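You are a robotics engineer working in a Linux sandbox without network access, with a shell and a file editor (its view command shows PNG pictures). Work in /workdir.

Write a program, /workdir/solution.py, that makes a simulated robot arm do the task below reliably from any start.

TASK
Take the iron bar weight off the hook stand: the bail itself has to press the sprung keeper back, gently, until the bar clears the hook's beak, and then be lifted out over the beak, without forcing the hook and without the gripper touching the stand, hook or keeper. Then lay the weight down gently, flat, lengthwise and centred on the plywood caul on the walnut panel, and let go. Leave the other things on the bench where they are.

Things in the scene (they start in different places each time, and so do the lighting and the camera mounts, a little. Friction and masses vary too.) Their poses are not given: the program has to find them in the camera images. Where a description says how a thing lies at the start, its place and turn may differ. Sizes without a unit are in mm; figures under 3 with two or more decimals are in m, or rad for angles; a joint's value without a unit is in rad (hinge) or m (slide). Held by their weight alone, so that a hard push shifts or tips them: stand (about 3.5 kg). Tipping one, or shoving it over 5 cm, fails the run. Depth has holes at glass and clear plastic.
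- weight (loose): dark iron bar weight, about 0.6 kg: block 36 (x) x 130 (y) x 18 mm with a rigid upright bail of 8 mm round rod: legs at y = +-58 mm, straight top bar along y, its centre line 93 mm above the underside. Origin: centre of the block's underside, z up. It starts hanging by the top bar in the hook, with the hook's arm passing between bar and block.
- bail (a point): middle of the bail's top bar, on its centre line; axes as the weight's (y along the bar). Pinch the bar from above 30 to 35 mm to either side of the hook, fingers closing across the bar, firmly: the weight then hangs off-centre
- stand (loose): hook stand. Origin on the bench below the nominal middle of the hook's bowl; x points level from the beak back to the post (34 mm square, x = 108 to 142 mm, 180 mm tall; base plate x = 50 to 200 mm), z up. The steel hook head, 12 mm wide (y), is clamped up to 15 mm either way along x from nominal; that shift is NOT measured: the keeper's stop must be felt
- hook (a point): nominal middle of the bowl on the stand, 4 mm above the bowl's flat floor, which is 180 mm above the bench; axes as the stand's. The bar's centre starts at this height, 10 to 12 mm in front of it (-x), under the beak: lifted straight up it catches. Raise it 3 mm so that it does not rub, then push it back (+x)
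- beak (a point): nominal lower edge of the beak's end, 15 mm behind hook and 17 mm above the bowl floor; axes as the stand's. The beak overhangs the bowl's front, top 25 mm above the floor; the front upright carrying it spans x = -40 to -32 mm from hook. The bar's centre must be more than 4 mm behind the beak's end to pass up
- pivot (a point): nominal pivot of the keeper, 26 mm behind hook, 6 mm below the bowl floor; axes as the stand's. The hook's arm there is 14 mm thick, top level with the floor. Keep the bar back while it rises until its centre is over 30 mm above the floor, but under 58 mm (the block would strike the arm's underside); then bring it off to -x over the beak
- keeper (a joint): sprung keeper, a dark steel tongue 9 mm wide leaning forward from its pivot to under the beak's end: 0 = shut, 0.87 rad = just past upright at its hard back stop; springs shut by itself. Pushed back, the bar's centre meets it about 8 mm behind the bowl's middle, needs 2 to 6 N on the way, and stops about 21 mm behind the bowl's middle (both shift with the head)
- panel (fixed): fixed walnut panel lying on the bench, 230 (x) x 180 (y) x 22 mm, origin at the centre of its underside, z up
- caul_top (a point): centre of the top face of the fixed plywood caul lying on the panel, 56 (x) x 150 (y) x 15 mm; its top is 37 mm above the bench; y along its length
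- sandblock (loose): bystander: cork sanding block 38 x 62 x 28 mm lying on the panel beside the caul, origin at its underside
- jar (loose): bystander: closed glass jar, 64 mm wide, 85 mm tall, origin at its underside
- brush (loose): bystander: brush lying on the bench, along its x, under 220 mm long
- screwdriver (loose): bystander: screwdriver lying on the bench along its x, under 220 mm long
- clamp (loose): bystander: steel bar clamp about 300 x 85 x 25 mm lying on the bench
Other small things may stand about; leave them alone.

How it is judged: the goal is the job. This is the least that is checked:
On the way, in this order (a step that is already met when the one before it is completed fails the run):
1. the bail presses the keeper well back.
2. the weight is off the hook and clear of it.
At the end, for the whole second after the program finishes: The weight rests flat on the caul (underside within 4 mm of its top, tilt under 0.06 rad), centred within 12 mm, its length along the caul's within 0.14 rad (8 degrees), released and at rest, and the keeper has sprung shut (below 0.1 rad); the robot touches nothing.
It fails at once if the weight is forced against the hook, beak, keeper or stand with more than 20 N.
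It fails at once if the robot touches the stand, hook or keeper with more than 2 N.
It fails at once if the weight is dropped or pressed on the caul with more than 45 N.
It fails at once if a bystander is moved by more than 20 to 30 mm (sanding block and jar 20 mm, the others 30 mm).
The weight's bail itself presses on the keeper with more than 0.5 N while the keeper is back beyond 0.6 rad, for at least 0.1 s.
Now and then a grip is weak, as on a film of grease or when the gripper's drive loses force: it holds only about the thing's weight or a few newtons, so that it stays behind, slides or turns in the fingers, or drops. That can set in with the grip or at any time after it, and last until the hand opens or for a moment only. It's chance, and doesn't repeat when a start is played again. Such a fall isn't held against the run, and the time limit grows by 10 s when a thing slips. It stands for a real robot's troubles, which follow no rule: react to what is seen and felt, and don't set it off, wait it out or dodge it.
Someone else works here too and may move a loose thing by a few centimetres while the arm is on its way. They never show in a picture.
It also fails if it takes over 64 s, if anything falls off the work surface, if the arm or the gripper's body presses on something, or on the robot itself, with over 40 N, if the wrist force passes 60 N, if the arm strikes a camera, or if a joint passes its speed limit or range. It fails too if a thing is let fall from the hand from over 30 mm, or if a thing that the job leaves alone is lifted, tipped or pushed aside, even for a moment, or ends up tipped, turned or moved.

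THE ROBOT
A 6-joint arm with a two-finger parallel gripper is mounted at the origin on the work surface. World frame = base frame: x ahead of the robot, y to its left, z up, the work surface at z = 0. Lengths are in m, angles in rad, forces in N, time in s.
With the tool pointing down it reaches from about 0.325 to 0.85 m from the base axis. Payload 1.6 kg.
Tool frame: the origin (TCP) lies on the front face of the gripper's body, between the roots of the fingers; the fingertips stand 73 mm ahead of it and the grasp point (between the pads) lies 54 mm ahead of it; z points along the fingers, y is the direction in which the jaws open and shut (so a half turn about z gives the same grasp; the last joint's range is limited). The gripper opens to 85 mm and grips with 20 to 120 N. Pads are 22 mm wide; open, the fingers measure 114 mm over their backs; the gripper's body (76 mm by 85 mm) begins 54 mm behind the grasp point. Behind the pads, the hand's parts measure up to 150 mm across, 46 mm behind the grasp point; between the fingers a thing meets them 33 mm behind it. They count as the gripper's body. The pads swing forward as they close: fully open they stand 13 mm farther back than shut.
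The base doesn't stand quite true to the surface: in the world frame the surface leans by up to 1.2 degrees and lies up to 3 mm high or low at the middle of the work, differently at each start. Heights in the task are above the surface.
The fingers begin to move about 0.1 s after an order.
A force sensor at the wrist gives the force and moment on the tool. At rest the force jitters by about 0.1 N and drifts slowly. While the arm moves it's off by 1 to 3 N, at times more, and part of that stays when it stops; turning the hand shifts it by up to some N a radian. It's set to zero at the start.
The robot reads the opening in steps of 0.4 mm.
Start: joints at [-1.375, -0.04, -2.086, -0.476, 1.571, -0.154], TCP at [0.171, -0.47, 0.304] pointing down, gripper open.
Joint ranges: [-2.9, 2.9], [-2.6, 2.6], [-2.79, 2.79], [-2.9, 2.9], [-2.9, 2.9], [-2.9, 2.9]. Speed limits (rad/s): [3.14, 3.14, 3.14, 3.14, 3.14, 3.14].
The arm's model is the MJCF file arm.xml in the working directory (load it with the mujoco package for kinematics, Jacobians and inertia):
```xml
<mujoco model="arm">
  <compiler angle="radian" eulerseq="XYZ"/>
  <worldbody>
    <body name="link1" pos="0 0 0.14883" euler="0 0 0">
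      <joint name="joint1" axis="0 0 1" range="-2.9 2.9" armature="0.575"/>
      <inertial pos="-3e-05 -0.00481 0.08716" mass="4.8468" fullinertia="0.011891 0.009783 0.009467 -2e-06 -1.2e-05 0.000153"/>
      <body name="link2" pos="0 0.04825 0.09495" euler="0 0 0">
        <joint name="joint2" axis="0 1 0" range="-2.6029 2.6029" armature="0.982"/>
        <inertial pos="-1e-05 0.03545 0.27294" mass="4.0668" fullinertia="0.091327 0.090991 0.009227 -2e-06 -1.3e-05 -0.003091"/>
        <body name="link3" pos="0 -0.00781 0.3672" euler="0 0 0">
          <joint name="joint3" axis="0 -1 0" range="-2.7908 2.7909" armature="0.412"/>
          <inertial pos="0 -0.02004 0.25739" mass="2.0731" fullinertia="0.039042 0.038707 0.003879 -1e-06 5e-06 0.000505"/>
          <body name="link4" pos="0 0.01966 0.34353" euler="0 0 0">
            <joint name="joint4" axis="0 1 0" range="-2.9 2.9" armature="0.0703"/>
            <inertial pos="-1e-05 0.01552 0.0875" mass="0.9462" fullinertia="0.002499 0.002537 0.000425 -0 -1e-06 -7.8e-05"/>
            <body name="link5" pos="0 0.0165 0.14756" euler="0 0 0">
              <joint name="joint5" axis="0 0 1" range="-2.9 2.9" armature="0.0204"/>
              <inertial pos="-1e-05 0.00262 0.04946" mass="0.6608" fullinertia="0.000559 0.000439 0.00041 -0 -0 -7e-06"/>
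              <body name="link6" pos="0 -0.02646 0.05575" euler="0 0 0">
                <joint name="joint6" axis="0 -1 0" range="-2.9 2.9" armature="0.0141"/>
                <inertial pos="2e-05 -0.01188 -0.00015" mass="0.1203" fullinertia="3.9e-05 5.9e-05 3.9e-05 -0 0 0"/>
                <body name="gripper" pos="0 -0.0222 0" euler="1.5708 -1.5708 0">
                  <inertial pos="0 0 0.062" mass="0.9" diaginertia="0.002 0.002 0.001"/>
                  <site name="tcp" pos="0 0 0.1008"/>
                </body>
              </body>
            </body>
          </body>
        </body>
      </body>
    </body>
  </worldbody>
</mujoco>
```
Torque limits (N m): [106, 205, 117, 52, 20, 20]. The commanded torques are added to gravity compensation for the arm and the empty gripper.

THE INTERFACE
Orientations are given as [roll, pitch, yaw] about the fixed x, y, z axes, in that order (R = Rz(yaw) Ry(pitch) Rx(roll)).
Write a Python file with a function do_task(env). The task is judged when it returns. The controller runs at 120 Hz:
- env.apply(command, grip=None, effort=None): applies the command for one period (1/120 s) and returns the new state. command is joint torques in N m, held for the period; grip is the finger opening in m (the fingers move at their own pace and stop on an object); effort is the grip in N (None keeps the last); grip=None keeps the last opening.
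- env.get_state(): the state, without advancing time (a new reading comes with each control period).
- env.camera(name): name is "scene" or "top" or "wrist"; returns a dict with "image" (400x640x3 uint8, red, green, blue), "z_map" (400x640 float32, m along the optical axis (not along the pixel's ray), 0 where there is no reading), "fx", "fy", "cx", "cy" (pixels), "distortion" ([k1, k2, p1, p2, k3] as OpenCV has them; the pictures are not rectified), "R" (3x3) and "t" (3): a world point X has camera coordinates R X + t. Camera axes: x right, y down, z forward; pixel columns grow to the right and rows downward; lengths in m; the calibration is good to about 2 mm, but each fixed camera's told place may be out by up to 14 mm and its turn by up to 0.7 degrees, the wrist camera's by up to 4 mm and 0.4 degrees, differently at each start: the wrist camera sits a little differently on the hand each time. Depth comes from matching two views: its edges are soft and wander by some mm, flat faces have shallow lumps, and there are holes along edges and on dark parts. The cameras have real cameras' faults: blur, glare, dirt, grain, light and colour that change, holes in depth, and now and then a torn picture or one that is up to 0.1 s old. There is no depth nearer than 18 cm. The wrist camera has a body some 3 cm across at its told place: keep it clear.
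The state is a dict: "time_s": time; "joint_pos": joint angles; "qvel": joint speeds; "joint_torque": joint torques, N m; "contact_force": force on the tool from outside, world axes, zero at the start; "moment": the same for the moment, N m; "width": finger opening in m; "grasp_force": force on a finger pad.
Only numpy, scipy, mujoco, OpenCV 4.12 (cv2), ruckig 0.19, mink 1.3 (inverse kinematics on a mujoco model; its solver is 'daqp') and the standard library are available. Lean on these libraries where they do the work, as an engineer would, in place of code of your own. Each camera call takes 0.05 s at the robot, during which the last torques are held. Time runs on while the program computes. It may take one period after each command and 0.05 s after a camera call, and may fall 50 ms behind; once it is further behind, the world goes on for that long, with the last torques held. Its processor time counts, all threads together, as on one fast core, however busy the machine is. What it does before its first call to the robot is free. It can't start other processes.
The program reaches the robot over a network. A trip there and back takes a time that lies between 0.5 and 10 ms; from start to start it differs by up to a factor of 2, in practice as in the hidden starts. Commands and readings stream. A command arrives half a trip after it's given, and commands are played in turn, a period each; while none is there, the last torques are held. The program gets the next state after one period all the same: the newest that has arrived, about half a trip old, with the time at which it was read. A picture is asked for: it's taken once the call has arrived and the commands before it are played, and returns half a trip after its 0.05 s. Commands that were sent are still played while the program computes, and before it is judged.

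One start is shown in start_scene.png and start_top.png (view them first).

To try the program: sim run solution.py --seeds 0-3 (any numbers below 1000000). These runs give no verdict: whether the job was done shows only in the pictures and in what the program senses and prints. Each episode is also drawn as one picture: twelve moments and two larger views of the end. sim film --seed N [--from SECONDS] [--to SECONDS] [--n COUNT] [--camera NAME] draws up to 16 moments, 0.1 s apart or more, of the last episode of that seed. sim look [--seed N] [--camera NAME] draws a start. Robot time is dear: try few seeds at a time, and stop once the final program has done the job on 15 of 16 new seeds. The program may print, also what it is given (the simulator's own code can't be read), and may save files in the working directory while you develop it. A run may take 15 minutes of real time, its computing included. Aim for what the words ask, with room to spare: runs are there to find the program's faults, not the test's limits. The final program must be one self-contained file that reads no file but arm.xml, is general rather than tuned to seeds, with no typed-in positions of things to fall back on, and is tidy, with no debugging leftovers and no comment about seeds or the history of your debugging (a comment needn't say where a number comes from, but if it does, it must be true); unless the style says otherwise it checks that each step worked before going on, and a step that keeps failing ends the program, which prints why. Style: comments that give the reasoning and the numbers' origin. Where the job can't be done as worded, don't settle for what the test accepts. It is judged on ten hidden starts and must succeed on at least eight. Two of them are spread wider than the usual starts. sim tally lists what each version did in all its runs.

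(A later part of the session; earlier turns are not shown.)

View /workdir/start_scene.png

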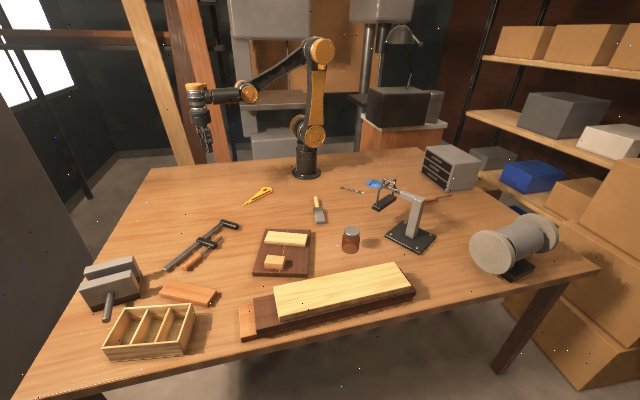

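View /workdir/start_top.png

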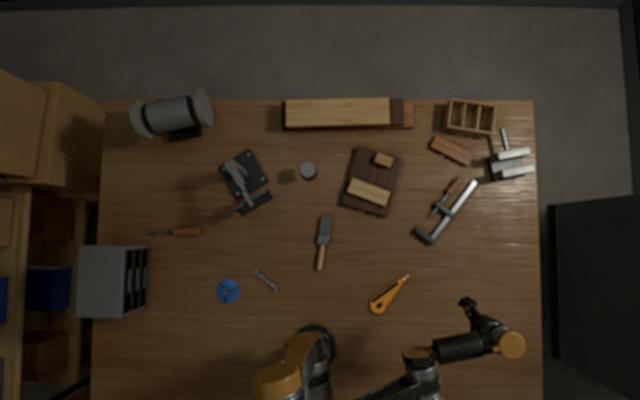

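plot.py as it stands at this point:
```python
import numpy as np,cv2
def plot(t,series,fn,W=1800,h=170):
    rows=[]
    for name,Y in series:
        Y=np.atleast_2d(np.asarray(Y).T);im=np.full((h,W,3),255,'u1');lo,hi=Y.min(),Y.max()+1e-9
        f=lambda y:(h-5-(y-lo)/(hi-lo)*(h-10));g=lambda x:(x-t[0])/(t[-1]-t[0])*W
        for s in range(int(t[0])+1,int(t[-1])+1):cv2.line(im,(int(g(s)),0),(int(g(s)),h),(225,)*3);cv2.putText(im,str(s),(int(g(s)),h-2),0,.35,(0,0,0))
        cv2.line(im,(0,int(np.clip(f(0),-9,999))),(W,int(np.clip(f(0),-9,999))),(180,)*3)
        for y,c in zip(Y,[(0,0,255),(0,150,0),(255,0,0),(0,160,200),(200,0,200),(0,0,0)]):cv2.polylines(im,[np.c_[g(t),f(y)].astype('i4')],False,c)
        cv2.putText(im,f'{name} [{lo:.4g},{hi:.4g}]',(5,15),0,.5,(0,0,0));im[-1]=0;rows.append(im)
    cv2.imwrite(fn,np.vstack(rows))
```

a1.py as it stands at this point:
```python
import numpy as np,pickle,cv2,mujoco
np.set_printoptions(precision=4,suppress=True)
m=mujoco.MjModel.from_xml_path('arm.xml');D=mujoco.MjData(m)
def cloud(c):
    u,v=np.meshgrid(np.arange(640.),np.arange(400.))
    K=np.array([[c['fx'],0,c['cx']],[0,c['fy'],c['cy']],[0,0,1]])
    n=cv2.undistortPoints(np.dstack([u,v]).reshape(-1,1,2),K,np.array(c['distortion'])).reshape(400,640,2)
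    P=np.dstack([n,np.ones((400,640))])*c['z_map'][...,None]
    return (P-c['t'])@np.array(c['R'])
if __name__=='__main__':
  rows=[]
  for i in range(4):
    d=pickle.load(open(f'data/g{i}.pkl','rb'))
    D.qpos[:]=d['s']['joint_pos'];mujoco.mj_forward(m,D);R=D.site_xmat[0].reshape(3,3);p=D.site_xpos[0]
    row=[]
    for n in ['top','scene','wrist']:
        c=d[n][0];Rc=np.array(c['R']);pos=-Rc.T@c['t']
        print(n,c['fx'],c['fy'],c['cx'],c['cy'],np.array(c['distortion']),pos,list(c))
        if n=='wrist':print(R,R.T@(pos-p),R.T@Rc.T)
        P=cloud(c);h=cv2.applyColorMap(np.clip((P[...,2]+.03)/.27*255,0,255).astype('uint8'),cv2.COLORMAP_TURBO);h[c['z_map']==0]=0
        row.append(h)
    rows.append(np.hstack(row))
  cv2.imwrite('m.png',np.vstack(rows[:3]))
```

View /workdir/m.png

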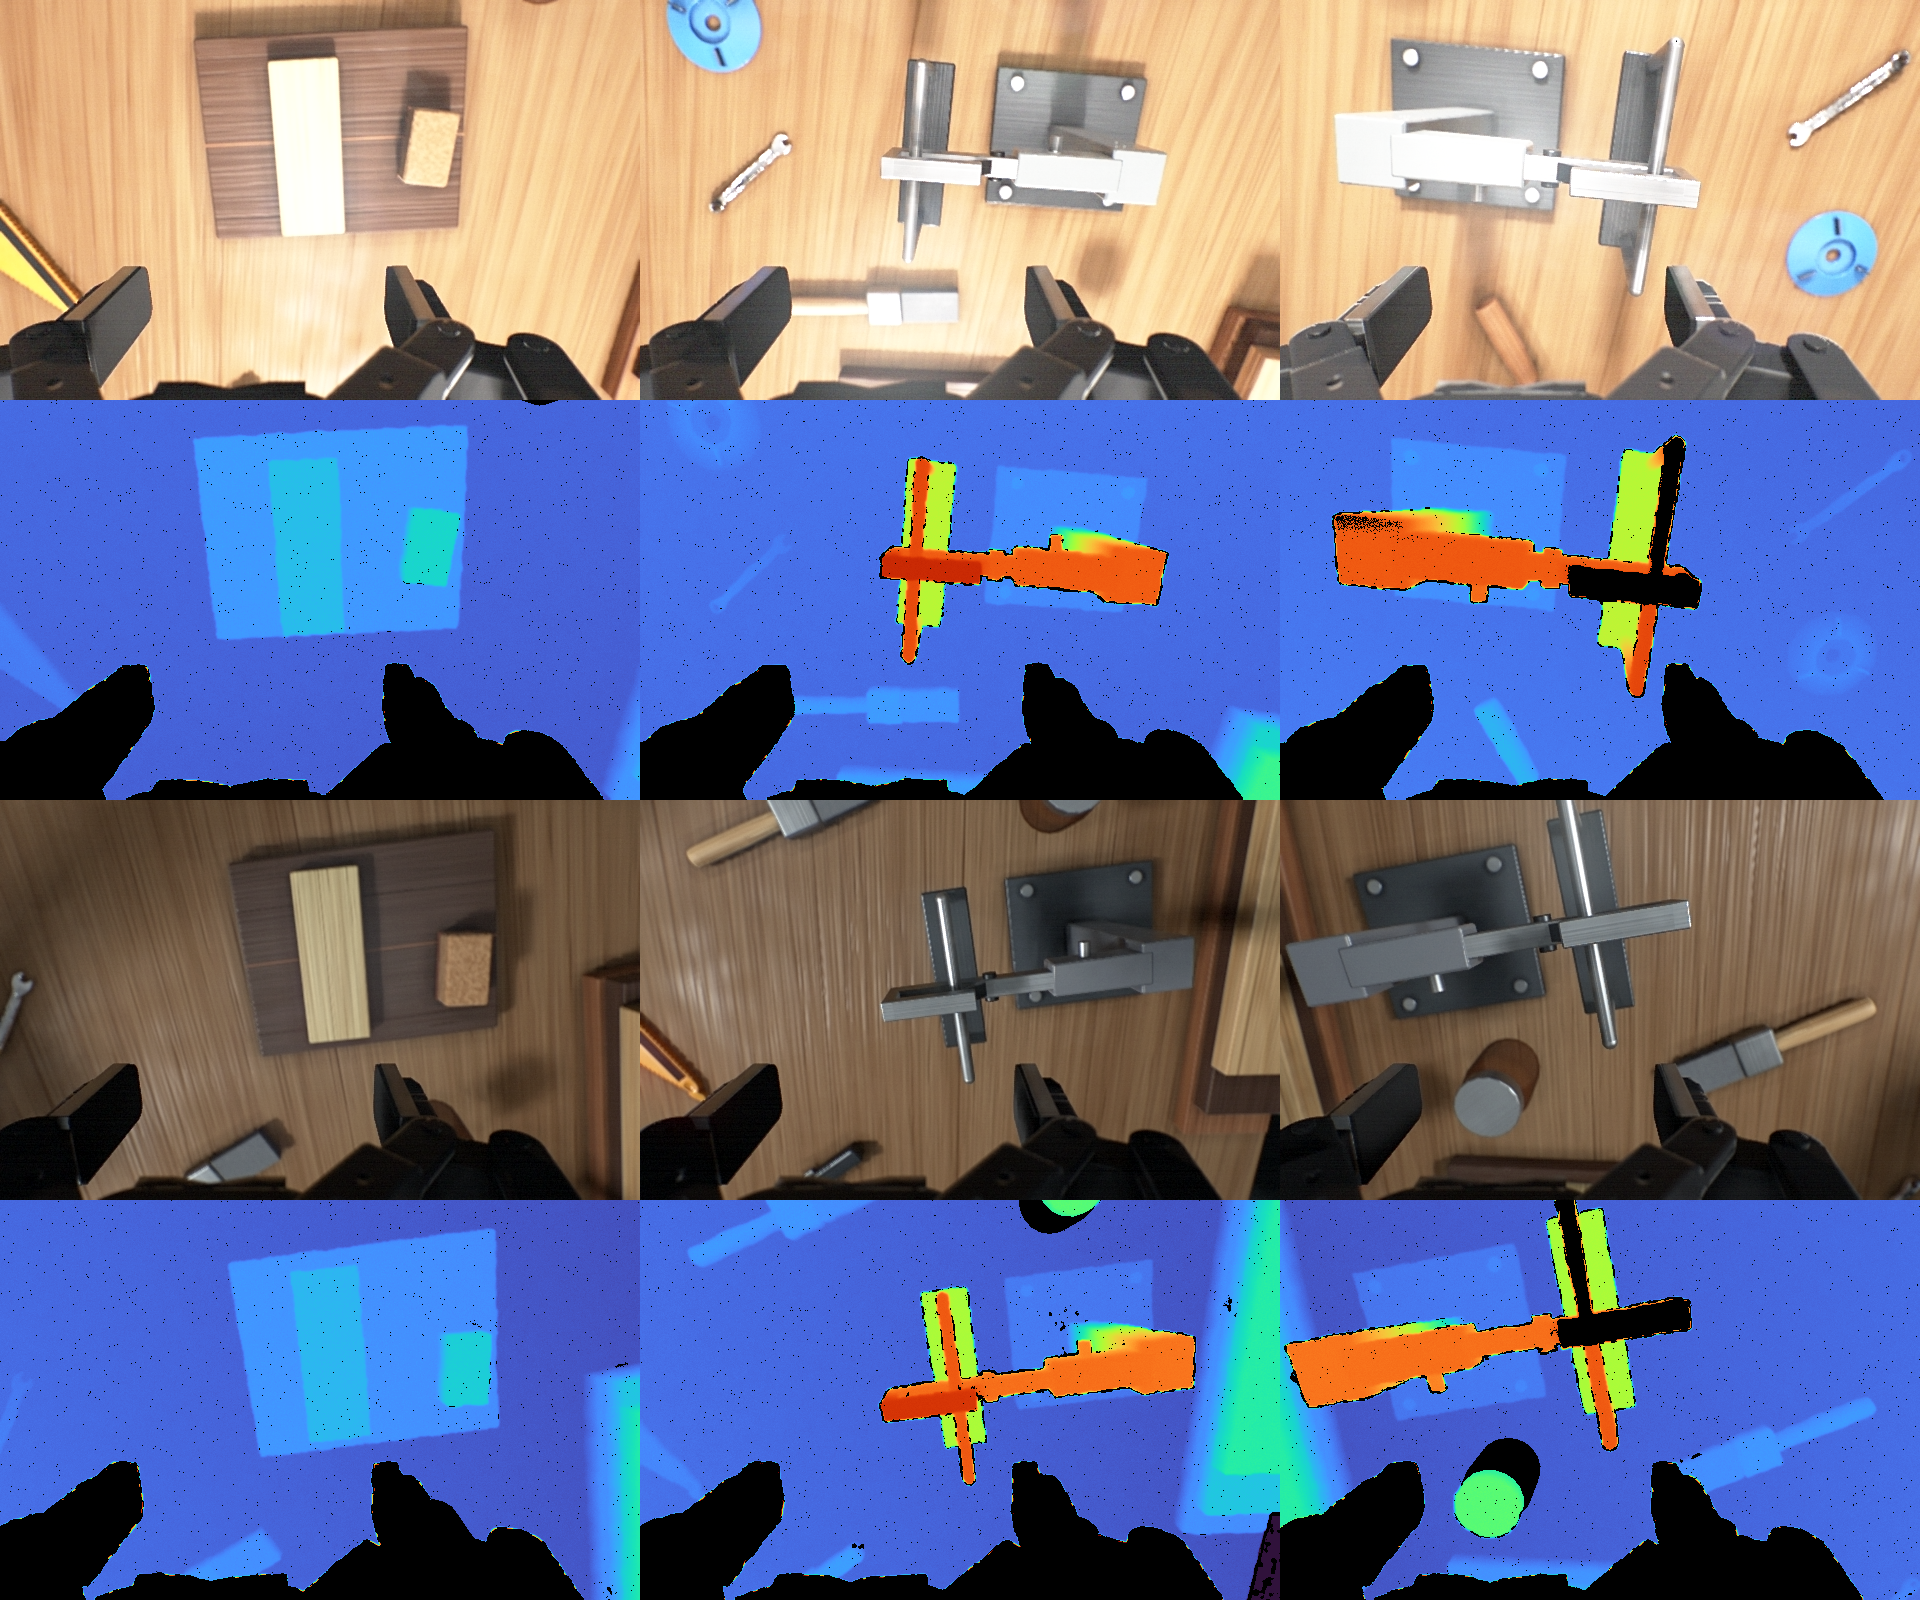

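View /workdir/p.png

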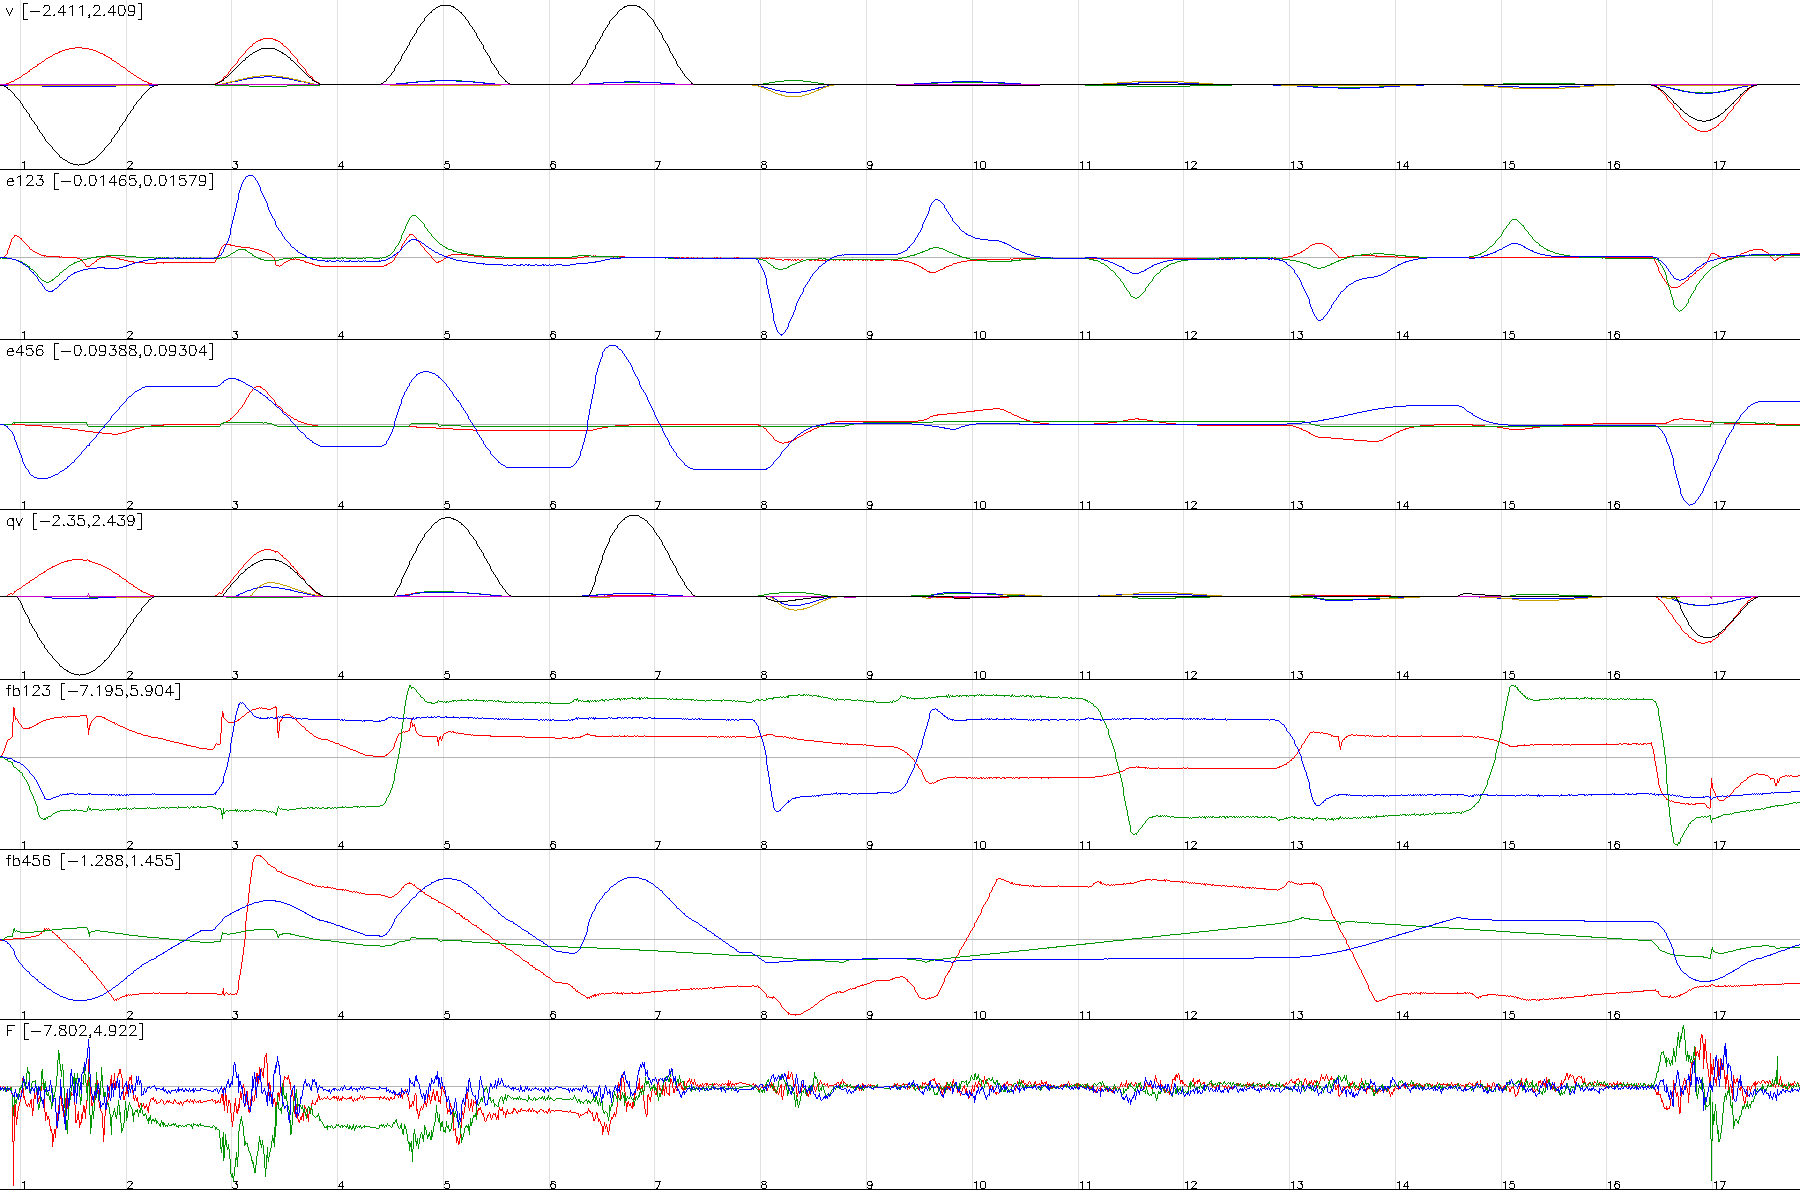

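```bash
cd /workdir; cat > a4.py <<'E'
import pickle,mujoco;from plot import *
np.set_printoptions(precision=3,suppress=True)
m=mujoco.MjModel.from_xml_path('arm.xml');D=mujoco.MjData(m)
for k in (508650,226319):
    L=pickle.load(open(f'data/w_{k}.pkl','rb'))['log'];G=[]
    print(L[:6,0]*120)
    for q in L[:,13:19]:D.qpos[:]=q;mujoco.mj_forward(m,D);G.append(D.qfrc_bias.copy())
    G=np.array(G)
    for j in range(6):
        v=L[:,19+j];ok=(abs(v)>.015)&(L[:,7+j]*v>0);s=np.sign(v)
        if ok.sum()<9:continue
        A=np.c_[s,v,np.ones(len(v)),s*abs(G[:,j])*(j==1)][ok];w=np.linalg.lstsq(A,L[ok,31+j],rcond=None)[0]
        print(j,w,np.std(A@w-L[ok,31+j]),G[:,j].min(),G[:,j].max())
L=L[(L[:,0]>2.8)&(L[:,0]<4.6)]
plot(L[:,0],[('tau1',L[:,[25,43]]),('v',L[:,[7,19]]),('e',L[:,1]-L[:,13]),('tau3',L[:,[27,45]]-L[0,[27,45]]),('v',L[:,[9,21]])],'p.png')
E
python a4.py
```

View /workdir/p.png

```text
[ 96.996  98.004  99.     99.996 101.004 102.   ]
0 [ 1.762  1.553 -0.031  0.   ] 0.36707058086891625 0.0 0.0
1 [ 2.784  2.031 -0.02   0.104] 0.3200690649919033 -21.7072213686147 -14.497267687371176
2 [3.123 0.897 0.004 0.   ] 0.2100331376202976 16.55971658783035 17.492487443677213
3 [0.918 0.886 0.003 0.   ] 0.05332743487408847 -4.1531011386487995 -4.108404432847027
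4 [ 0.393 -1.68   0.014  0.   ] 0.022472845825039712 -0.0036970399857177982 0.002518355647013859
5 [0.337 0.304 0.    0.   ] 0.015495072347619317 -5.302343394408826e-06 2.6906651736866016e-06
[135.996 137.004 138.    138.996 140.004 141.   ]
0 [ 1.766  1.617 -0.052  0.   ] 0.38039162008015903 0.0 0.0
1 [ 3.146  2.259 -0.049  0.085] 0.3000613129820714 -25.29488788368393 -15.557002636931784
2 [ 3.152  0.865 -0.025  0.   ] 0.22602466712482053 16.603845893843566 17.499011332218736
3 [ 0.915  0.997 -0.001  0.   ] 0.07507582224828643 -4.150956456972671 -4.090064276712161
5 [0.335 0.306 0.001 0.   ] 0.01684657143112176 -5.713964836447788e-06 3.932472218861997e-06
```

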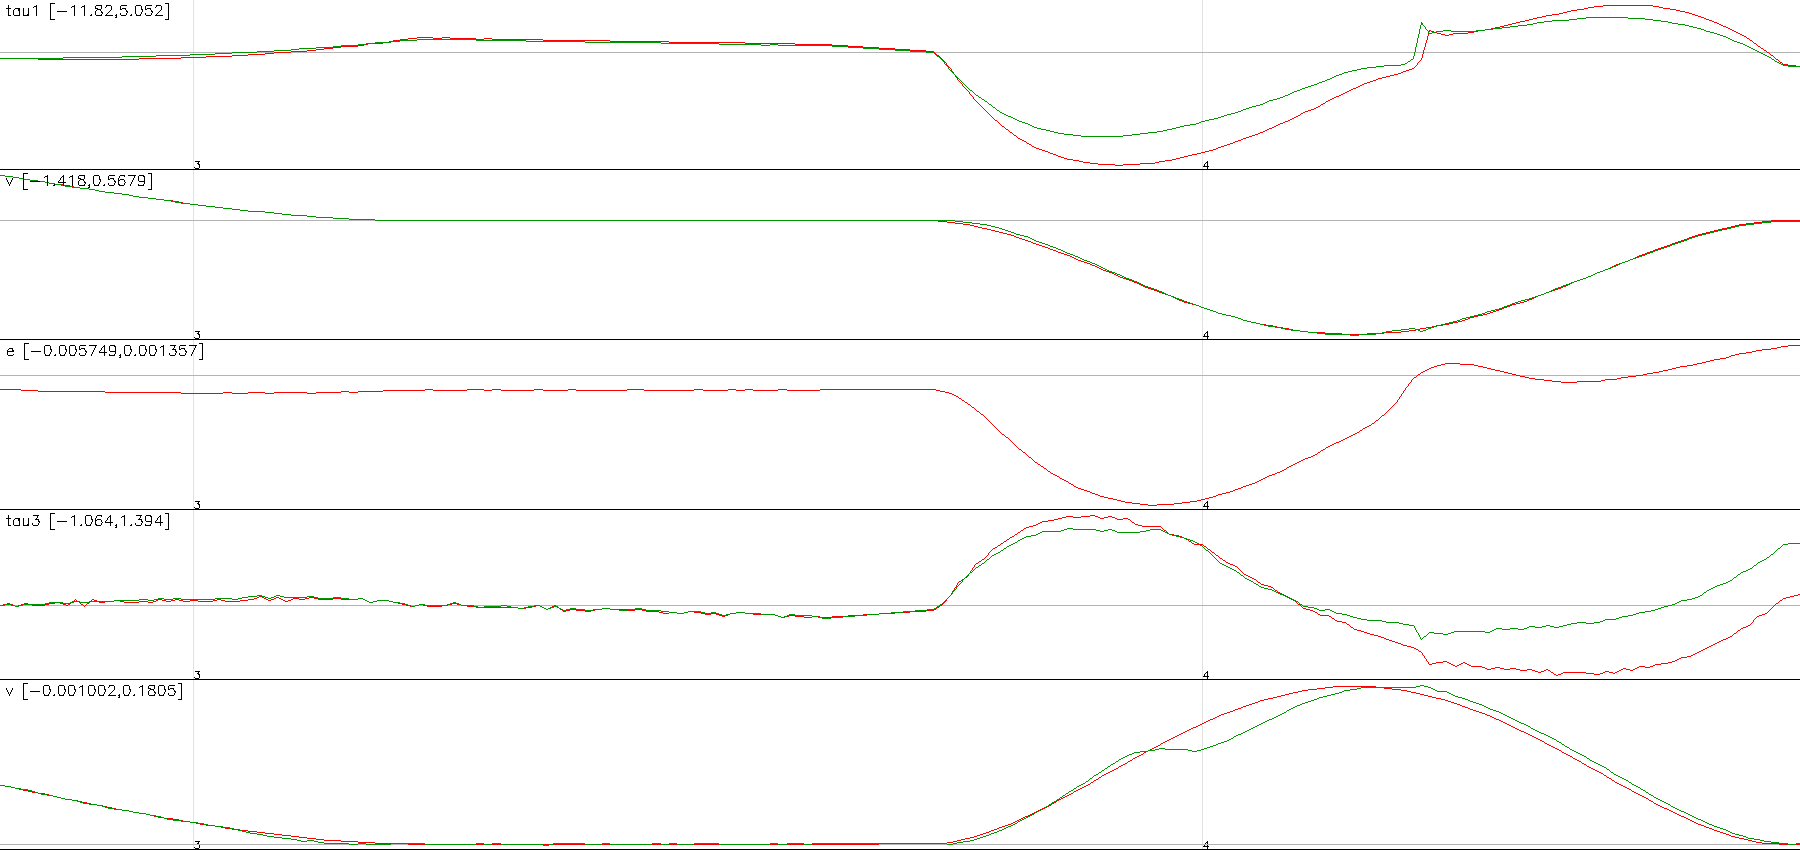

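```bash
cd /workdir; cat > src/p1.py <<'E'
"""Take the bar weight off its keeper hook and lay it on the caul.

The top camera says roughly where the stand and the caul are. The wrist camera measures
them, by depth alone so that the lighting does not matter. The keeper's stop and the
touch-down are felt with the wrist force sensor. Whenever the hand has let go, or has lost
the weight, the program looks where the weight is and carries on from there.

Units are m, rad, N and s. Poses are 4x4 matrices in the bench frame: the world frame
levelled onto the measured work surface. Local frames:
  hand    origin at the grasp point, z up along the fingers, x the closing direction,
          y towards the wrist camera
  weight  origin in the middle of the bail's top bar, y along the bar, z up
  head    origin in the middle of the bowl's floor, x from the beak back to the post
  caul    origin in the middle of its top face, y along its length
"""
import cv2
import mink
import mujoco
import numpy as np
import ruckig
from scipy import ndimage
from scipy.interpolate import CubicSpline
from scipy.optimize import least_squares
from scipy.spatial.transform import Rotation

cv2.setNumThreads(1)
DT = 1 / 120

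# Sizes from the task description.
GRASP_AHEAD = 0.054     # grasp point ahead of the TCP
TIP_AHEAD = 0.019       # fingertips ahead of the grasp point
BAR_HEIGHT = 0.093      # top bar above the weight's underside
BAR_RADIUS = 0.004
FLOOR_HEIGHT = 0.180    # bowl floor above the bench
BEAK_FRONT, BEAK_END, BEAK_TOP = -0.040, 0.015, 0.025   # head frame
KEEPER_MEET, KEEPER_STOP = 0.008, 0.021                 # bar centre's x, head frame
CAUL_HEIGHT = 0.037
# The weight as rounded boxes (centre, half sizes, radius): block, top bar and two legs.
WEIGHT_PARTS = np.array([[0, 0, -0.084, 0.018, 0.065, 0.009, 0],
                         [0, 0, 0, 0, 0.058, 0, BAR_RADIUS],
                         [0, 0.058, -0.0375, 0, 0, 0.0375, BAR_RADIUS],
                         [0, -0.058, -0.0375, 0, 0, 0.0375, BAR_RADIUS]])

PINCH_OFFSET = 0.033    # from the hook, within the 30 to 35 mm asked for
PINCH_OPENING = 0.034   # 13 mm free on each side of the bar, yet slim beside the stand
FULL_OPENING = 0.085    # takes the fingers out of the camera's view
FIRM, LIGHT = 100, 20   # grips: against turning under the off-centre load; the least there is
PASS_HEIGHT = 0.044     # bar over the bowl floor on the way out: the middle of 30 to 58 mm
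# The stand's 34 N act some 80 mm inside the edge of its base, so about 14 N at the height
# of the hook would tip it. The keeper's spring needs 6 N at most.
PUSH_LIMIT = 9.5
LOOK_HEIGHT = 0.30      # hand height that keeps the beak beyond the 18 cm depth limit
TIME_LIMIT = 64


class Setback(Exception):
    """A step did not work; a fresh look and another try may put it right."""


class Failure(Exception):
    """The job cannot go on."""


# ---------------------------------------------------------------------------- geometry

def pose(position=(0, 0, 0), rotvec=(0, 0, 0)):
    T = np.eye(4)
    T[:3, :3] = Rotation.from_rotvec(rotvec).as_matrix()
    T[:3, 3] = position
    return T


def shift(x=0.0, y=0.0, z=0.0):
    return pose((x, y, z))


def level(xy, z, yaw):
    return pose((xy[0], xy[1], z), (0, 0, yaw))


def yaw_of(T):
    """Heading, taken from the y axis, which stays level when the weight lies on its side."""
    return np.arctan2(-T[0, 1], T[1, 1])


def tilt_of(T):
    return np.arccos(np.clip(T[2, 2], -1, 1))


def wrap(angle, period=2 * np.pi):
    return (angle + period / 2) % period - period / 2


def transform(T, points):
    return points @ T[:3, :3].T + T[:3, 3]


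def local(T, points):
    return (points - T[:3, 3]) @ T[:3, :3]


def inside(points, low, high):
    return np.all((points > low) & (points < high), axis=1)


def middle(values):
    """Middle and length of the span of evenly spread values, ignoring a few strays."""
    low, high = np.percentile(values, [2, 98])
    return (low + high) / 2, (high - low) / 0.96


inv = np.linalg.inv
HALF_TURN = pose(rotvec=(0, 0, np.pi))
HAND_IN_TOOL = np.array([[0, 1, 0, 0], [1, 0, 0, 0], [0, 0, -1, GRASP_AHEAD], [0, 0, 0, 1.0]])


def last_joint(hand):
    """Angle of joint 6 for a hand that points down, to within the arm's small side offset."""
    return wrap(np.arctan2(hand[1, 3], hand[0, 3]) - yaw_of(hand) - np.pi / 2)


# --------------------------------------------------------------------------------- arm

class Arm:
    """Computed-torque position control, with moves that can stop on what is felt."""

    # Joint friction, fitted to logged free moves: dry + a share of the load + viscous.
    # Left to the feedback, it put the hand several mm off at each reversal.
    DRY = np.array([1.3, 2.8, 1.4, 0.5, 0.33, 0.33])
    LOAD_SHARE = 0.1
    VISCOUS = np.array([1.6, 2.0, 0.9, 0.9, 0.3, 0.3])
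    # Position error at which a stuck joint is given its whole friction torque.
    UNSTICK = np.array([0.003, 0.0015, 0.0015, 0.003, 0.005, 0.008])
    # Gains per unit inertia: about 32 rad/s, slow enough for two periods of delay.
    KP, KD, KI = 1000.0, 45.0, 3000.0

    def __init__(self, env):
        self.env = env
        self.model = mujoco.MjModel.from_xml_path("arm.xml")
        self.data = mujoco.MjData(self.model)
        self.config = mink.Configuration(self.model)
        self.task = mink.FrameTask("tcp", "site", position_cost=1.0, orientation_cost=0.3)
        self.bench = np.eye(4)          # the bench frame in the world
        self.opening, self.effort = FULL_OPENING, FIRM
        self.integral = np.zeros(6)
        self.wrench = np.zeros(6)       # smoothed force and moment
        self.zero = np.zeros(6)
        self.state = env.get_state()
        self.q = np.array(self.state["joint_pos"])      # commanded angles and speeds
        self.v = np.zeros(6)

    @property
    def time(self):
        return self.state["time_s"]

    @property
    def width(self):
        return self.state["width"]

    @property
    def force(self):
        return (self.wrench - self.zero)[:3]

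    @property
    def moment(self):
        return (self.wrench - self.zero)[3:]

    @property
    def hand(self):
        """Where the hand is."""
        return self._forward(self.state["joint_pos"])

    @property
    def aim(self):
        """Where the hand is told to be."""
        return self._forward(self.q)

    def _forward(self, q):
        self.config.update(q)
        tool = self.config.get_transform_frame_to_world("tcp", "site").as_matrix()
        return inv(self.bench) @ tool @ HAND_IN_TOOL

    def _inverse(self, hand, q):
        self.task.set_target(mink.SE3.from_matrix(self.bench @ hand @ inv(HAND_IN_TOOL)))
        for _ in range(40):
            self.config.update(q)
            step = mink.solve_ik(self.config, [self.task], 1.0, "daqp", damping=1e-9, limits=[])
            size = np.abs(step).max()
            q = q + step / max(1.0, size / 0.4)
            if size < 1e-4:
                return q if np.all(np.abs(q) < self.model.jnt_range[:, 1] - 0.04) else None
        return None

    def joints_for(self, hand):
        """Joint angles in the start's elbow-up posture, or None if out of reach."""
        bearing = np.arctan2(hand[1, 3], hand[0, 3])
        return self._inverse(hand, np.array([bearing, 0.2, -2, -0.6, np.pi / 2, last_joint(hand)]))

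    def _send(self, torque):
        self.state = self.env.apply(torque, grip=self.opening, effort=self.effort)
        reading = np.r_[self.state["contact_force"], self.state["moment"]]
        self.wrench += 0.25 * (reading - self.wrench)

    def _payload_torque(self):
        """Bear what hangs in the closed hand, up to a little over the weight's 6 N."""
        if self.opening > 0:
            return np.zeros(6)
        jacobian = np.zeros((3, 6))
        mujoco.mj_jacSite(self.model, self.data, jacobian, None, self.model.site("tcp").id)
        return jacobian[2] * np.clip(-self.force[2], 0, 8)

    def _track(self, q):
        """One control period towards the joint angles q."""
        v = (q - self.q) / DT
        error = self.q - self.state["joint_pos"]
        wanted = (v - self.v) / DT + self.KP * error + self.KD * (self.v - self.state["qvel"])
        self.q, self.v = q, v
        self.data.qpos[:], self.data.qvel[:] = q, 0
        mujoco.mj_forward(self.model, self.data)
        gravity = self.data.qfrc_bias.copy()
        self.data.qvel[:] = v
        mujoco.mj_forward(self.model, self.data)
        inertial, growth = np.zeros(6), np.zeros(6)
        mujoco.mj_mulM(self.model, self.data, inertial, wanted)
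        mujoco.mj_mulM(self.model, self.data, growth, self.KI * DT * error)
        dry = self.DRY + self.LOAD_SHARE * np.abs(gravity)
        # The integral stays under the friction, so it cannot wind up against a contact.
        self.integral = np.clip(self.integral + growth, -0.6 * dry, 0.6 * dry)
        friction = dry * np.clip(np.clip(v / 0.002, -1, 1) + error / self.UNSTICK, -1, 1)
        self._send(inertial + self.data.qfrc_bias - gravity + friction + self.VISCOUS * v
                   + self.integral + self._payload_torque())

    def hold(self, seconds):
        """Stand still; returns the mean force and moment of the second half of the time."""
        felt = []
        for _ in range(round(seconds / DT)):
            self.v = np.zeros(6)
            self._track(self.q)
            felt.append(self.wrench - self.zero)
        return np.mean(felt[len(felt) // 2:], axis=0)

    def park(self):
        """Leave the joints to their friction, for while no new torques are sent."""
        self._send(self._payload_torque())

    def tare(self):
        """The sensor's zero wanders with every large move, so take it afresh."""
        self.zero = self.zero + self.hold(0.2)

    def fingers(self, opening, effort=FIRM):
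        """Order an opening and wait until the fingers, which start 0.1 s late, have stopped."""
        self.opening, self.effort = opening, effort
        self.hold(0.2)
        for _ in range(20):
            before = self.width
            self.hold(0.075)
            if abs(self.width - before) < 0.0005:
                break

    def swing(self, hand):
        """Quick joint-space move, for use above everything on the bench."""
        goal = self.joints_for(hand)
        if goal is None:
            raise Failure(f"{hand[:3, 3].round(3)} is out of reach")
        plan, trajectory = ruckig.InputParameter(6), ruckig.Trajectory(6)
        plan.current_position, plan.target_position = self.q, goal
        plan.max_velocity = [1.5, 1.2, 1.2, 1.5, 1.5, 2.3]
        plan.max_acceleration = [4, 4, 4, 6, 6, 10]
        plan.max_jerk = [25, 25, 25, 40, 40, 60]
        ruckig.Ruckig(6).calculate(plan, trajectory)
        for t in np.arange(DT, trajectory.duration + DT, DT):
            self._track(np.array(trajectory.at_time(min(t, trajectory.duration))[0]))

    def follow(self, path, length, speed, until=None, accel=0.6):
        """Run along path(0..1), braking as soon as until() holds. Returns whether it did."""
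        timer = ruckig.Ruckig(1, DT)
        plan, now = ruckig.InputParameter(1), ruckig.OutputParameter(1)
        plan.target_position = [length]
        plan.max_velocity, plan.max_acceleration, plan.max_jerk = [speed], [accel], [8 * accel]
        stopped, result = False, ruckig.Result.Working
        while result == ruckig.Result.Working:
            result = timer.update(plan, now)
            now.pass_to_input(plan)
            q = self._inverse(path(min(now.new_position[0] / length, 1.0)), self.q)
            if q is None:
                self.hold(0.3)
                raise Failure("the path leaves the arm's reach")
            self._track(q)
            if not stopped and until is not None and until():
                stopped = True
                plan.control_interface = ruckig.ControlInterface.Velocity
                plan.max_acceleration, plan.max_jerk = [2.0], [80.0]
        return stopped

    def move(self, hand, speed, until=None):
        """Straight move; a radian of turn is given the time of 0.2 m of travel."""
        start = self.aim
        travel = local(start, hand[:3, 3])
        turn = Rotation.from_matrix(start[:3, :3].T @ hand[:3, :3]).as_rotvec()
        length = max(np.linalg.norm(travel), 0.2 * np.linalg.norm(turn), 1e-5)
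        return self.follow(lambda s: start @ pose(s * travel, s * turn), length, speed, until)

    def move_to_height(self, z, speed, until=None):
        return self.move(shift(z=z - self.aim[2, 3]) @ self.aim, speed, until)


# -------------------------------------------------------------------------- perception

class Cameras:
    """Point clouds in the bench frame, taken with the arm at rest."""

    def __init__(self, env, arm):
        self.env, self.arm = env, arm
        self.rays = {}
        self.wrist_fix = np.eye(4)      # corrects the wrist camera's told mount, hand frame

    def cloud(self, name):
        self.arm.hold(0.15)             # a picture may be 0.1 s old
        self.arm.park()
        shots = [self.env.camera(name) for _ in range(3)]
        a, b, c = (shot["z_map"] for shot in shots)
        # The median of three outvotes a torn picture and fills passing holes.
        depth = np.maximum(np.minimum(a, b), np.minimum(np.maximum(a, b), c)).ravel()
        shot = shots[-1]
        if name not in self.rays:
            K = np.array([[shot["fx"], 0, shot["cx"]], [0, shot["fy"], shot["cy"]], [0, 0, 1]])
            pixels = np.indices(a.shape, dtype=float)[::-1].reshape(2, -1).T.copy()
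            flat = cv2.undistortPoints(pixels[:, None], K, np.array(shot["distortion"]))[:, 0]
            self.rays[name] = np.c_[flat, np.ones(len(flat))]
        view = np.eye(4)
        view[:3, :3], view[:3, 3] = shot["R"], shot["t"]
        camera = inv(view @ self.arm.bench)
        if name == "wrist":
            camera = self.arm.hand @ self.wrist_fix @ inv(self.arm.hand) @ camera
        return transform(camera, (self.rays[name] * depth[:, None])[depth > 0])


def find_bench(points):
    """Frame on the largest nearly level plane close to z = 0."""
    points = points[::17]
    points = points[np.abs(points[:, 2]) < 0.06]
    if len(points) < 500:
        raise Setback("the bench is not in view")
    terms = np.c_[points[:, :2], np.ones(len(points))]
    # The panel can fill much of a wrist view, so start from the best of many trial planes.
    triples = np.random.default_rng(0).integers(len(points), size=(80, 3))
    trials = (np.linalg.pinv(terms[triples]) @ points[triples, 2:])[..., 0]
    plane = trials[np.argmax((np.abs(trials @ terms.T - points[:, 2]) < 0.003).sum(axis=1))]
    for band in (0.006, 0.004, 0.003):
        near = np.abs(terms @ plane - points[:, 2]) < band
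        plane = np.linalg.lstsq(terms[near], points[near, 2], rcond=None)[0]
    return pose((0, 0, plane[2]), (plane[1], -plane[0], 0))


class HeightMap:
    """The highest point in each 5 mm cell round the robot; -1 where nothing was seen."""

    CELL, SIZE = 0.005, 501

    def __init__(self, points):
        points = points[points[:, 2] < 0.25]    # anything higher is the robot itself
        z = np.full((self.SIZE, self.SIZE), -1.0)
        np.maximum.at(z, self.cells(points), points[:, 2])
        self.z = np.where(z > -1, z, cv2.dilate(z, np.ones((3, 3))))

    def cells(self, points):
        index = np.rint(points[..., :2] / self.CELL).astype(int) + self.SIZE // 2
        index = np.clip(index, 0, self.SIZE - 1)
        return index[..., 0], index[..., 1]

    def highest_near(self, points, radius):
        across = 2 * round(radius / self.CELL) + 1
        disc = cv2.getStructuringElement(cv2.MORPH_ELLIPSE, (across, across))
        return np.maximum(cv2.dilate(self.z.astype(np.float32), disc)[self.cells(points)], 0)

    def match(self, pattern, yaws):
        """Best (score, xy, yaw) for patches (xs, ys, lowest, highest) of expected height.

        The patches count equally, and the first one covers the pattern's origin.
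        """
        samples = np.array([(x, y, low, high, 1 / (len(xs) * len(ys) * len(pattern)))
                            for xs, ys, low, high in pattern for x in xs for y in ys])
        low, high, share = samples[:, 2:].T
        places = np.flatnonzero((self.z > low[0]) & (self.z < high[0]))
        best = (0.0, None, None)
        for yaw in yaws if len(places) else ():
            offsets = np.rint(samples[:, :2] @ level((0, 0), 0, yaw)[:2, :2].T / self.CELL)
            z = self.z.take(places[:, None] + offsets.astype(int) @ [self.SIZE, 1], mode="clip")
            scores = ((z > low) & (z < high)) @ share
            if scores.max() > best[0]:
                cell = np.array(divmod(places[scores.argmax()], self.SIZE))
                best = (scores.max(), (cell - self.SIZE // 2) * self.CELL, yaw)
        return best


# A thin high arm, the weight across its front end, and free space beside and beyond it.
STAND_PATTERN = [(np.linspace(-0.02, 0.13, 12), [0], 0.15, 0.225),
                 ([-0.011], [-0.05, -0.04, -0.03, 0.03, 0.04, 0.05], 0.09, 0.22),
                 (np.linspace(0.04, 0.18, 6), [-0.045, 0.045], -2, 0.05),
                 ([-0.075, 0.165], [-0.01, 0, 0.01], -2, 0.1)]
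# The caul's top, the panel along its sides and at its ends, and the bench beyond.
CAUL_PATTERN = [([-0.018, 0, 0.018], np.linspace(-0.062, 0.062, 7), 0.030, 0.045),
                ([-0.04, 0.04], np.linspace(-0.06, 0.06, 5), 0.015, 0.029),
                ([-0.02, 0, 0.02], [-0.083, 0.083], 0.010, 0.030),
                ([-0.04, 0, 0.04], [-0.105, 0.105], -0.01, 0.012)]


def spot(name, pattern, heights, previous=None):
    """Rough level pose on the bench, searched round the previous heading if there is one."""
    if previous is None:
        yaws = np.arange(-np.pi, np.pi, 0.06)
    else:
        yaws = yaw_of(previous) + np.arange(-0.6, 0.6, 0.03)
    score, xy, yaw = heights.match(pattern, yaws)
    if score < 0.65:    # a stand without the weight scores 0.75 at best
        raise Setback(f"the {name} is not to be seen")
    return level(xy, 0, yaw)


def measure_caul(points, previous):
    """The caul's pose from the outline of its top face."""
    rough = spot("caul", CAUL_PATTERN, HeightMap(points), previous)
    # Depth edges are soft, so cut half way up the step from the panel (22 mm) to the top.
    top = points[inside(local(rough, points), (-0.04, -0.09, 0.030), (0.04, 0.09, 0.043))]
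    angle = np.radians(cv2.minAreaRect(top[:, :2].astype(np.float32))[2])
    caul = rough @ pose(rotvec=(0, 0, wrap(angle - yaw_of(rough), np.pi / 2)))
    (x, width), (y, length) = (middle(values) for values in local(caul, top).T[:2])
    if abs(width - 0.056) > 0.008 or abs(length - 0.150) > 0.012:
        raise Setback(f"the caul seems to measure {width:.3f} by {length:.3f} m")
    return caul @ shift(x, y, CAUL_HEIGHT)


def measure_head(points, previous):
    """The hook head's pose: its place from the beak, its heading from beak to post."""
    head = spot("stand", STAND_PATTERN, HeightMap(points), previous) @ shift(z=FLOOR_HEIGHT)
    points = points[points[:, 2] > FLOOR_HEIGHT - 0.01]
    # The window narrows so that a bar lying across the beak does not pull it aside.
    for side in (0.02, 0.012, 0.009):
        seen = local(head, points)
        beak = seen[inside(seen, (-0.075, -side, 0.020), (0.05, side, 0.036))]
        post = seen[inside(seen, (0.105, -0.035, -0.004), (0.165, 0.035, 0.012))]
        if min(len(beak), len(post)) < 100:
            raise Setback("the beak or the post is not to be seen")
        x, length = middle(beak[:, 0])
        y = np.median(beak[:, 1])
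        turn = np.arctan2(middle(post[:, 1])[0] - y, np.mean(post[:, 0]) - x)
        head = (head @ level((x, y), np.median(beak[:, 2]) - BEAK_TOP, turn)
                @ shift(x=-(BEAK_FRONT + BEAK_END) / 2))
    if abs(length - (BEAK_END - BEAK_FRONT)) > 0.008:
        raise Setback(f"the beak seems to be {length:.3f} m long")
    return head


def on_stand(head, points):
    """Which points lie on the hook, the post or the base plate, for any shift of the head."""
    seen = local(head, points)
    return (inside(seen, (-0.046, -0.013, -0.025), (0.06, 0.013, 0.04))
            | inside(seen, (0.03, -0.02, -0.04), (0.1, 0.02, 0.02))
            | inside(seen, (0.06, -0.032, -0.2), (0.165, 0.032, 0.02))
            | inside(seen, (0.03, -0.075, -0.2), (0.22, 0.075, 0.02 - FLOOR_HEIGHT)))


def weight_distance(weight, points):
    """Signed distance of each point from the weight's surface."""
    excess = np.abs(local(weight, points)[:, None] - WEIGHT_PARTS[:, :3]) - WEIGHT_PARTS[:, 3:6]
    distance = np.linalg.norm(np.maximum(excess, 0), axis=2) + np.minimum(excess.max(axis=2), 0)
    return (distance - WEIGHT_PARTS[:, 6]).min(axis=1)


def fit_weight(points, guesses):
    """Fit the weight's shape to the points from each guess and return the best pose.

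    A slight pull towards the guess settles whatever the points leave open.
    """
    if len(points) < 200:
        raise Setback("the weight is not to be seen")
    points = points[np.random.default_rng(0).permutation(len(points))[:600]]
    fits = []
    for guess in guesses:
        def misfit(change):
            distance = weight_distance(guess @ pose(change[:3], change[3:]), points)
            return np.r_[distance, 0.2 * change[:3], 0.01 * change[3:]]

        change = np.zeros(6)
        for scale in (0.006, 0.0015):   # reach far first, then shed the soft depth edges
            change = least_squares(misfit, change, loss="cauchy", f_scale=scale, ftol=1e-3,
                                   x_scale=[0.01] * 3 + [0.2] * 3, max_nfev=20).x
        weight = guess @ pose(change[:3], change[3:])
        fits.append((np.mean(np.abs(weight_distance(weight, points)) < 0.0025), weight))
    share, weight = max(fits, key=lambda fit: fit[0])
    if share < 0.55:
        raise Setback("what is in view does not look like the weight")
    return weight


def around(weight, points, margin):
    """The points within a margin of the weight's bounding box."""
    low, high = np.array([-0.018, -0.065, -BAR_HEIGHT]), np.array([0.018, 0.065, BAR_RADIUS])
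    return points[inside(local(weight, points), low - margin, high + margin)]


def find_hanging(points, head):
    """The weight's pose if it hangs anywhere on the hook, else None."""
    # The block's top hangs 71 mm below the floor; the jar's lid is 95 mm below it.
    points = points[inside(local(head, points), (-0.07, -0.12, -0.088), (0.09, 0.12, 0.06))]
    points = points[~on_stand(head, points)]
    seen = local(head, points)
    bar = seen[seen[:, 2] > -0.02]
    if len(bar) < 100:
        return None
    line = cv2.fitLine(bar.astype(np.float32), cv2.DIST_L1, 0, 1e-4, 1e-3).ravel()
    along, centre = line[:3] * np.sign(line[1]), line[3:]
    centre = centre + along * middle((bar - centre) @ along)[0]
    guess = (head @ level(centre, centre[2] - BAR_RADIUS, np.arctan2(-along[0], along[1]))
             @ pose(rotvec=(np.arcsin(along[2]), 0, 0)))
    return fit_weight(points, [guess])


def find_resting(points, head, before):
    """The weight's pose where it stands or lies: it is what the first survey did not show."""
    points = points[(points[:, 2] > 0.007) & (points[:, 2] < 0.17)]
    new = points[(points[:, 2] > before.highest_near(points, 0.005) + 0.007)
                 & ~on_stand(head, points)]
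    cells = before.cells(new)
    taken = np.zeros(before.z.shape, bool)
    taken[cells] = True
    labels = ndimage.label(ndimage.binary_dilation(taken, iterations=2))[0][cells]
    # A bystander that someone has moved is new too, so the shape has to decide.
    for label in np.argsort(-np.bincount(labels, minlength=1))[:3]:
        blob = new[labels == label]
        if len(blob) < 200:
            break
        centre = np.median(blob, axis=0)    # on the block, which gives most of the points
        angle = np.radians(cv2.minAreaRect(blob[:, :2].astype(np.float32))[2])
        # Upright, or on its side with the bar down on the bench, which is 100 degrees over.
        guesses = [level(centre, centre[2] - sunk, angle + quarter * np.pi / 2)
                   @ pose(rotvec=(0, roll, 0)) @ pose(-WEIGHT_PARTS[0, :3])
                   for roll, sunk, quarters in ((0, 0.009, 2), (1.75, 0.015, 4))
                   for quarter in range(quarters)]
        try:
            weight = fit_weight(blob, guesses)
        except Setback:
            continue
        seen = local(weight, blob[np.abs(weight_distance(weight, blob)) < 0.003])
        if middle(seen[:, 1])[1] > 0.09 and np.sum(seen[:, 2] > -0.065) > 20:
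            return weight                   # most of its length shows, and some of the bail
    return None


E
cat > a5.py <<'E'
import pickle,time;exec(open('src/p1.py').read())
np.set_printoptions(precision=4,suppress=True)
import a1
for k in (508650,226319):
    d=pickle.load(open(f'data/w_{k}.pkl','rb'))
    for i in (0,5,1,2,3):
        c=d['V'][i][1][0];P=a1.cloud(c)[c['z_map']>0];t=time.time();B=find_bench(P);P=local(B,P)
        print(i,'bench',B[:3,2],B[2,3],end=' ')
        if i in(0,5):
            C=measure_caul(P,level(d['C'][1],0,d['C'][2]));print((B@C)[:3,3],yaw_of(C),np.median(P[inside(local(C,P),(-.02,-.06,-.01),(.02,.06,.01))][:,2]),time.time()-t)
        else:
            H=measure_head(P,level(d['S'][1],0,d['S'][2]));W=find_hanging(P,H);r=inv(H)@W
            print((B@H)[:3,3],H[2,3].round(4),yaw_of(H).round(4),r[:3,3],Rotation.from_matrix(r[:3,:3]).as_rotvec(),time.time()-t)
E
OMP_NUM_THREADS=1 python a5.py
```

```text
0 bench [ 0.005  -0.0091  0.9999] 0.0053615830597284 [ 0.4728 -0.1278  0.0388] 0.1427648921489616 0.03703003302126791 0.0845184326171875
5 bench [-0.0036 -0.013   0.9999] 0.0016414548475797647 [ 0.4725 -0.1259  0.0387] 0.14019497498654876 0.037007017958014574 0.3054172992706299
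1 bench [ 0.0049 -0.0085  1.    ] 0.006029213563473949 [0.4543 0.2628 0.186 ] 0.18 0.119 [-0.0237 -0.0039  0.0039] [ 0.0209  0.008  -0.0228] 0.13957715034484863
2 bench [ 0.0033 -0.0151  0.9999] 0.003594370895729217 [0.4526 0.2628 0.1861] 0.18 0.1183 [-0.0244 -0.0036  0.0038] [ 0.0195 -0.0001 -0.0219] 0.08810687065124512
3 bench [-0.0033 -0.0133  0.9999] 0.0010288337324175648 [0.4527 0.2642 0.1861] 0.18 0.1195 [-0.0237 -0.0022  0.0038] [ 0.0168  0.0047 -0.0289] 0.08689284324645996
0 bench [0.0178 0.0033 0.9998] 0.009948827677047377 [0.57   0.1938 0.0361] -0.07738706706190401 0.03698599882748704 0.2649104595184326
5 bench [ 0.016  -0.0006  0.9999] 0.008216210827444594 [0.5762 0.193  0.0361] -0.07480313501425492 0.036953976027258154 0.12873458862304688
1 bench [0.0174 0.0032 0.9998] 0.009031491275285297 [ 0.5495 -0.1629  0.1795] 0.1795 0.144 [ 0.0035 -0.0029  0.0042] [0.0018 0.0055 0.0139] 0.07971906661987305
2 bench [0.0188 0.0005 0.9998] 0.010304151965463693 [ 0.5526 -0.1597  0.1795] 0.1795 0.1628 [0.0026 0.0001 0.0041] [-0.0047  0.0043 -0.0024] 0.07792878150939941
3 bench [ 0.0162 -0.0008  0.9999] 0.009037550766217817 [ 0.5555 -0.1627  0.1795] 0.1795 0.1455 [0.0037 0.0012 0.0041] [-0.0006 -0.0013  0.0102] 0.09475088119506836
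```

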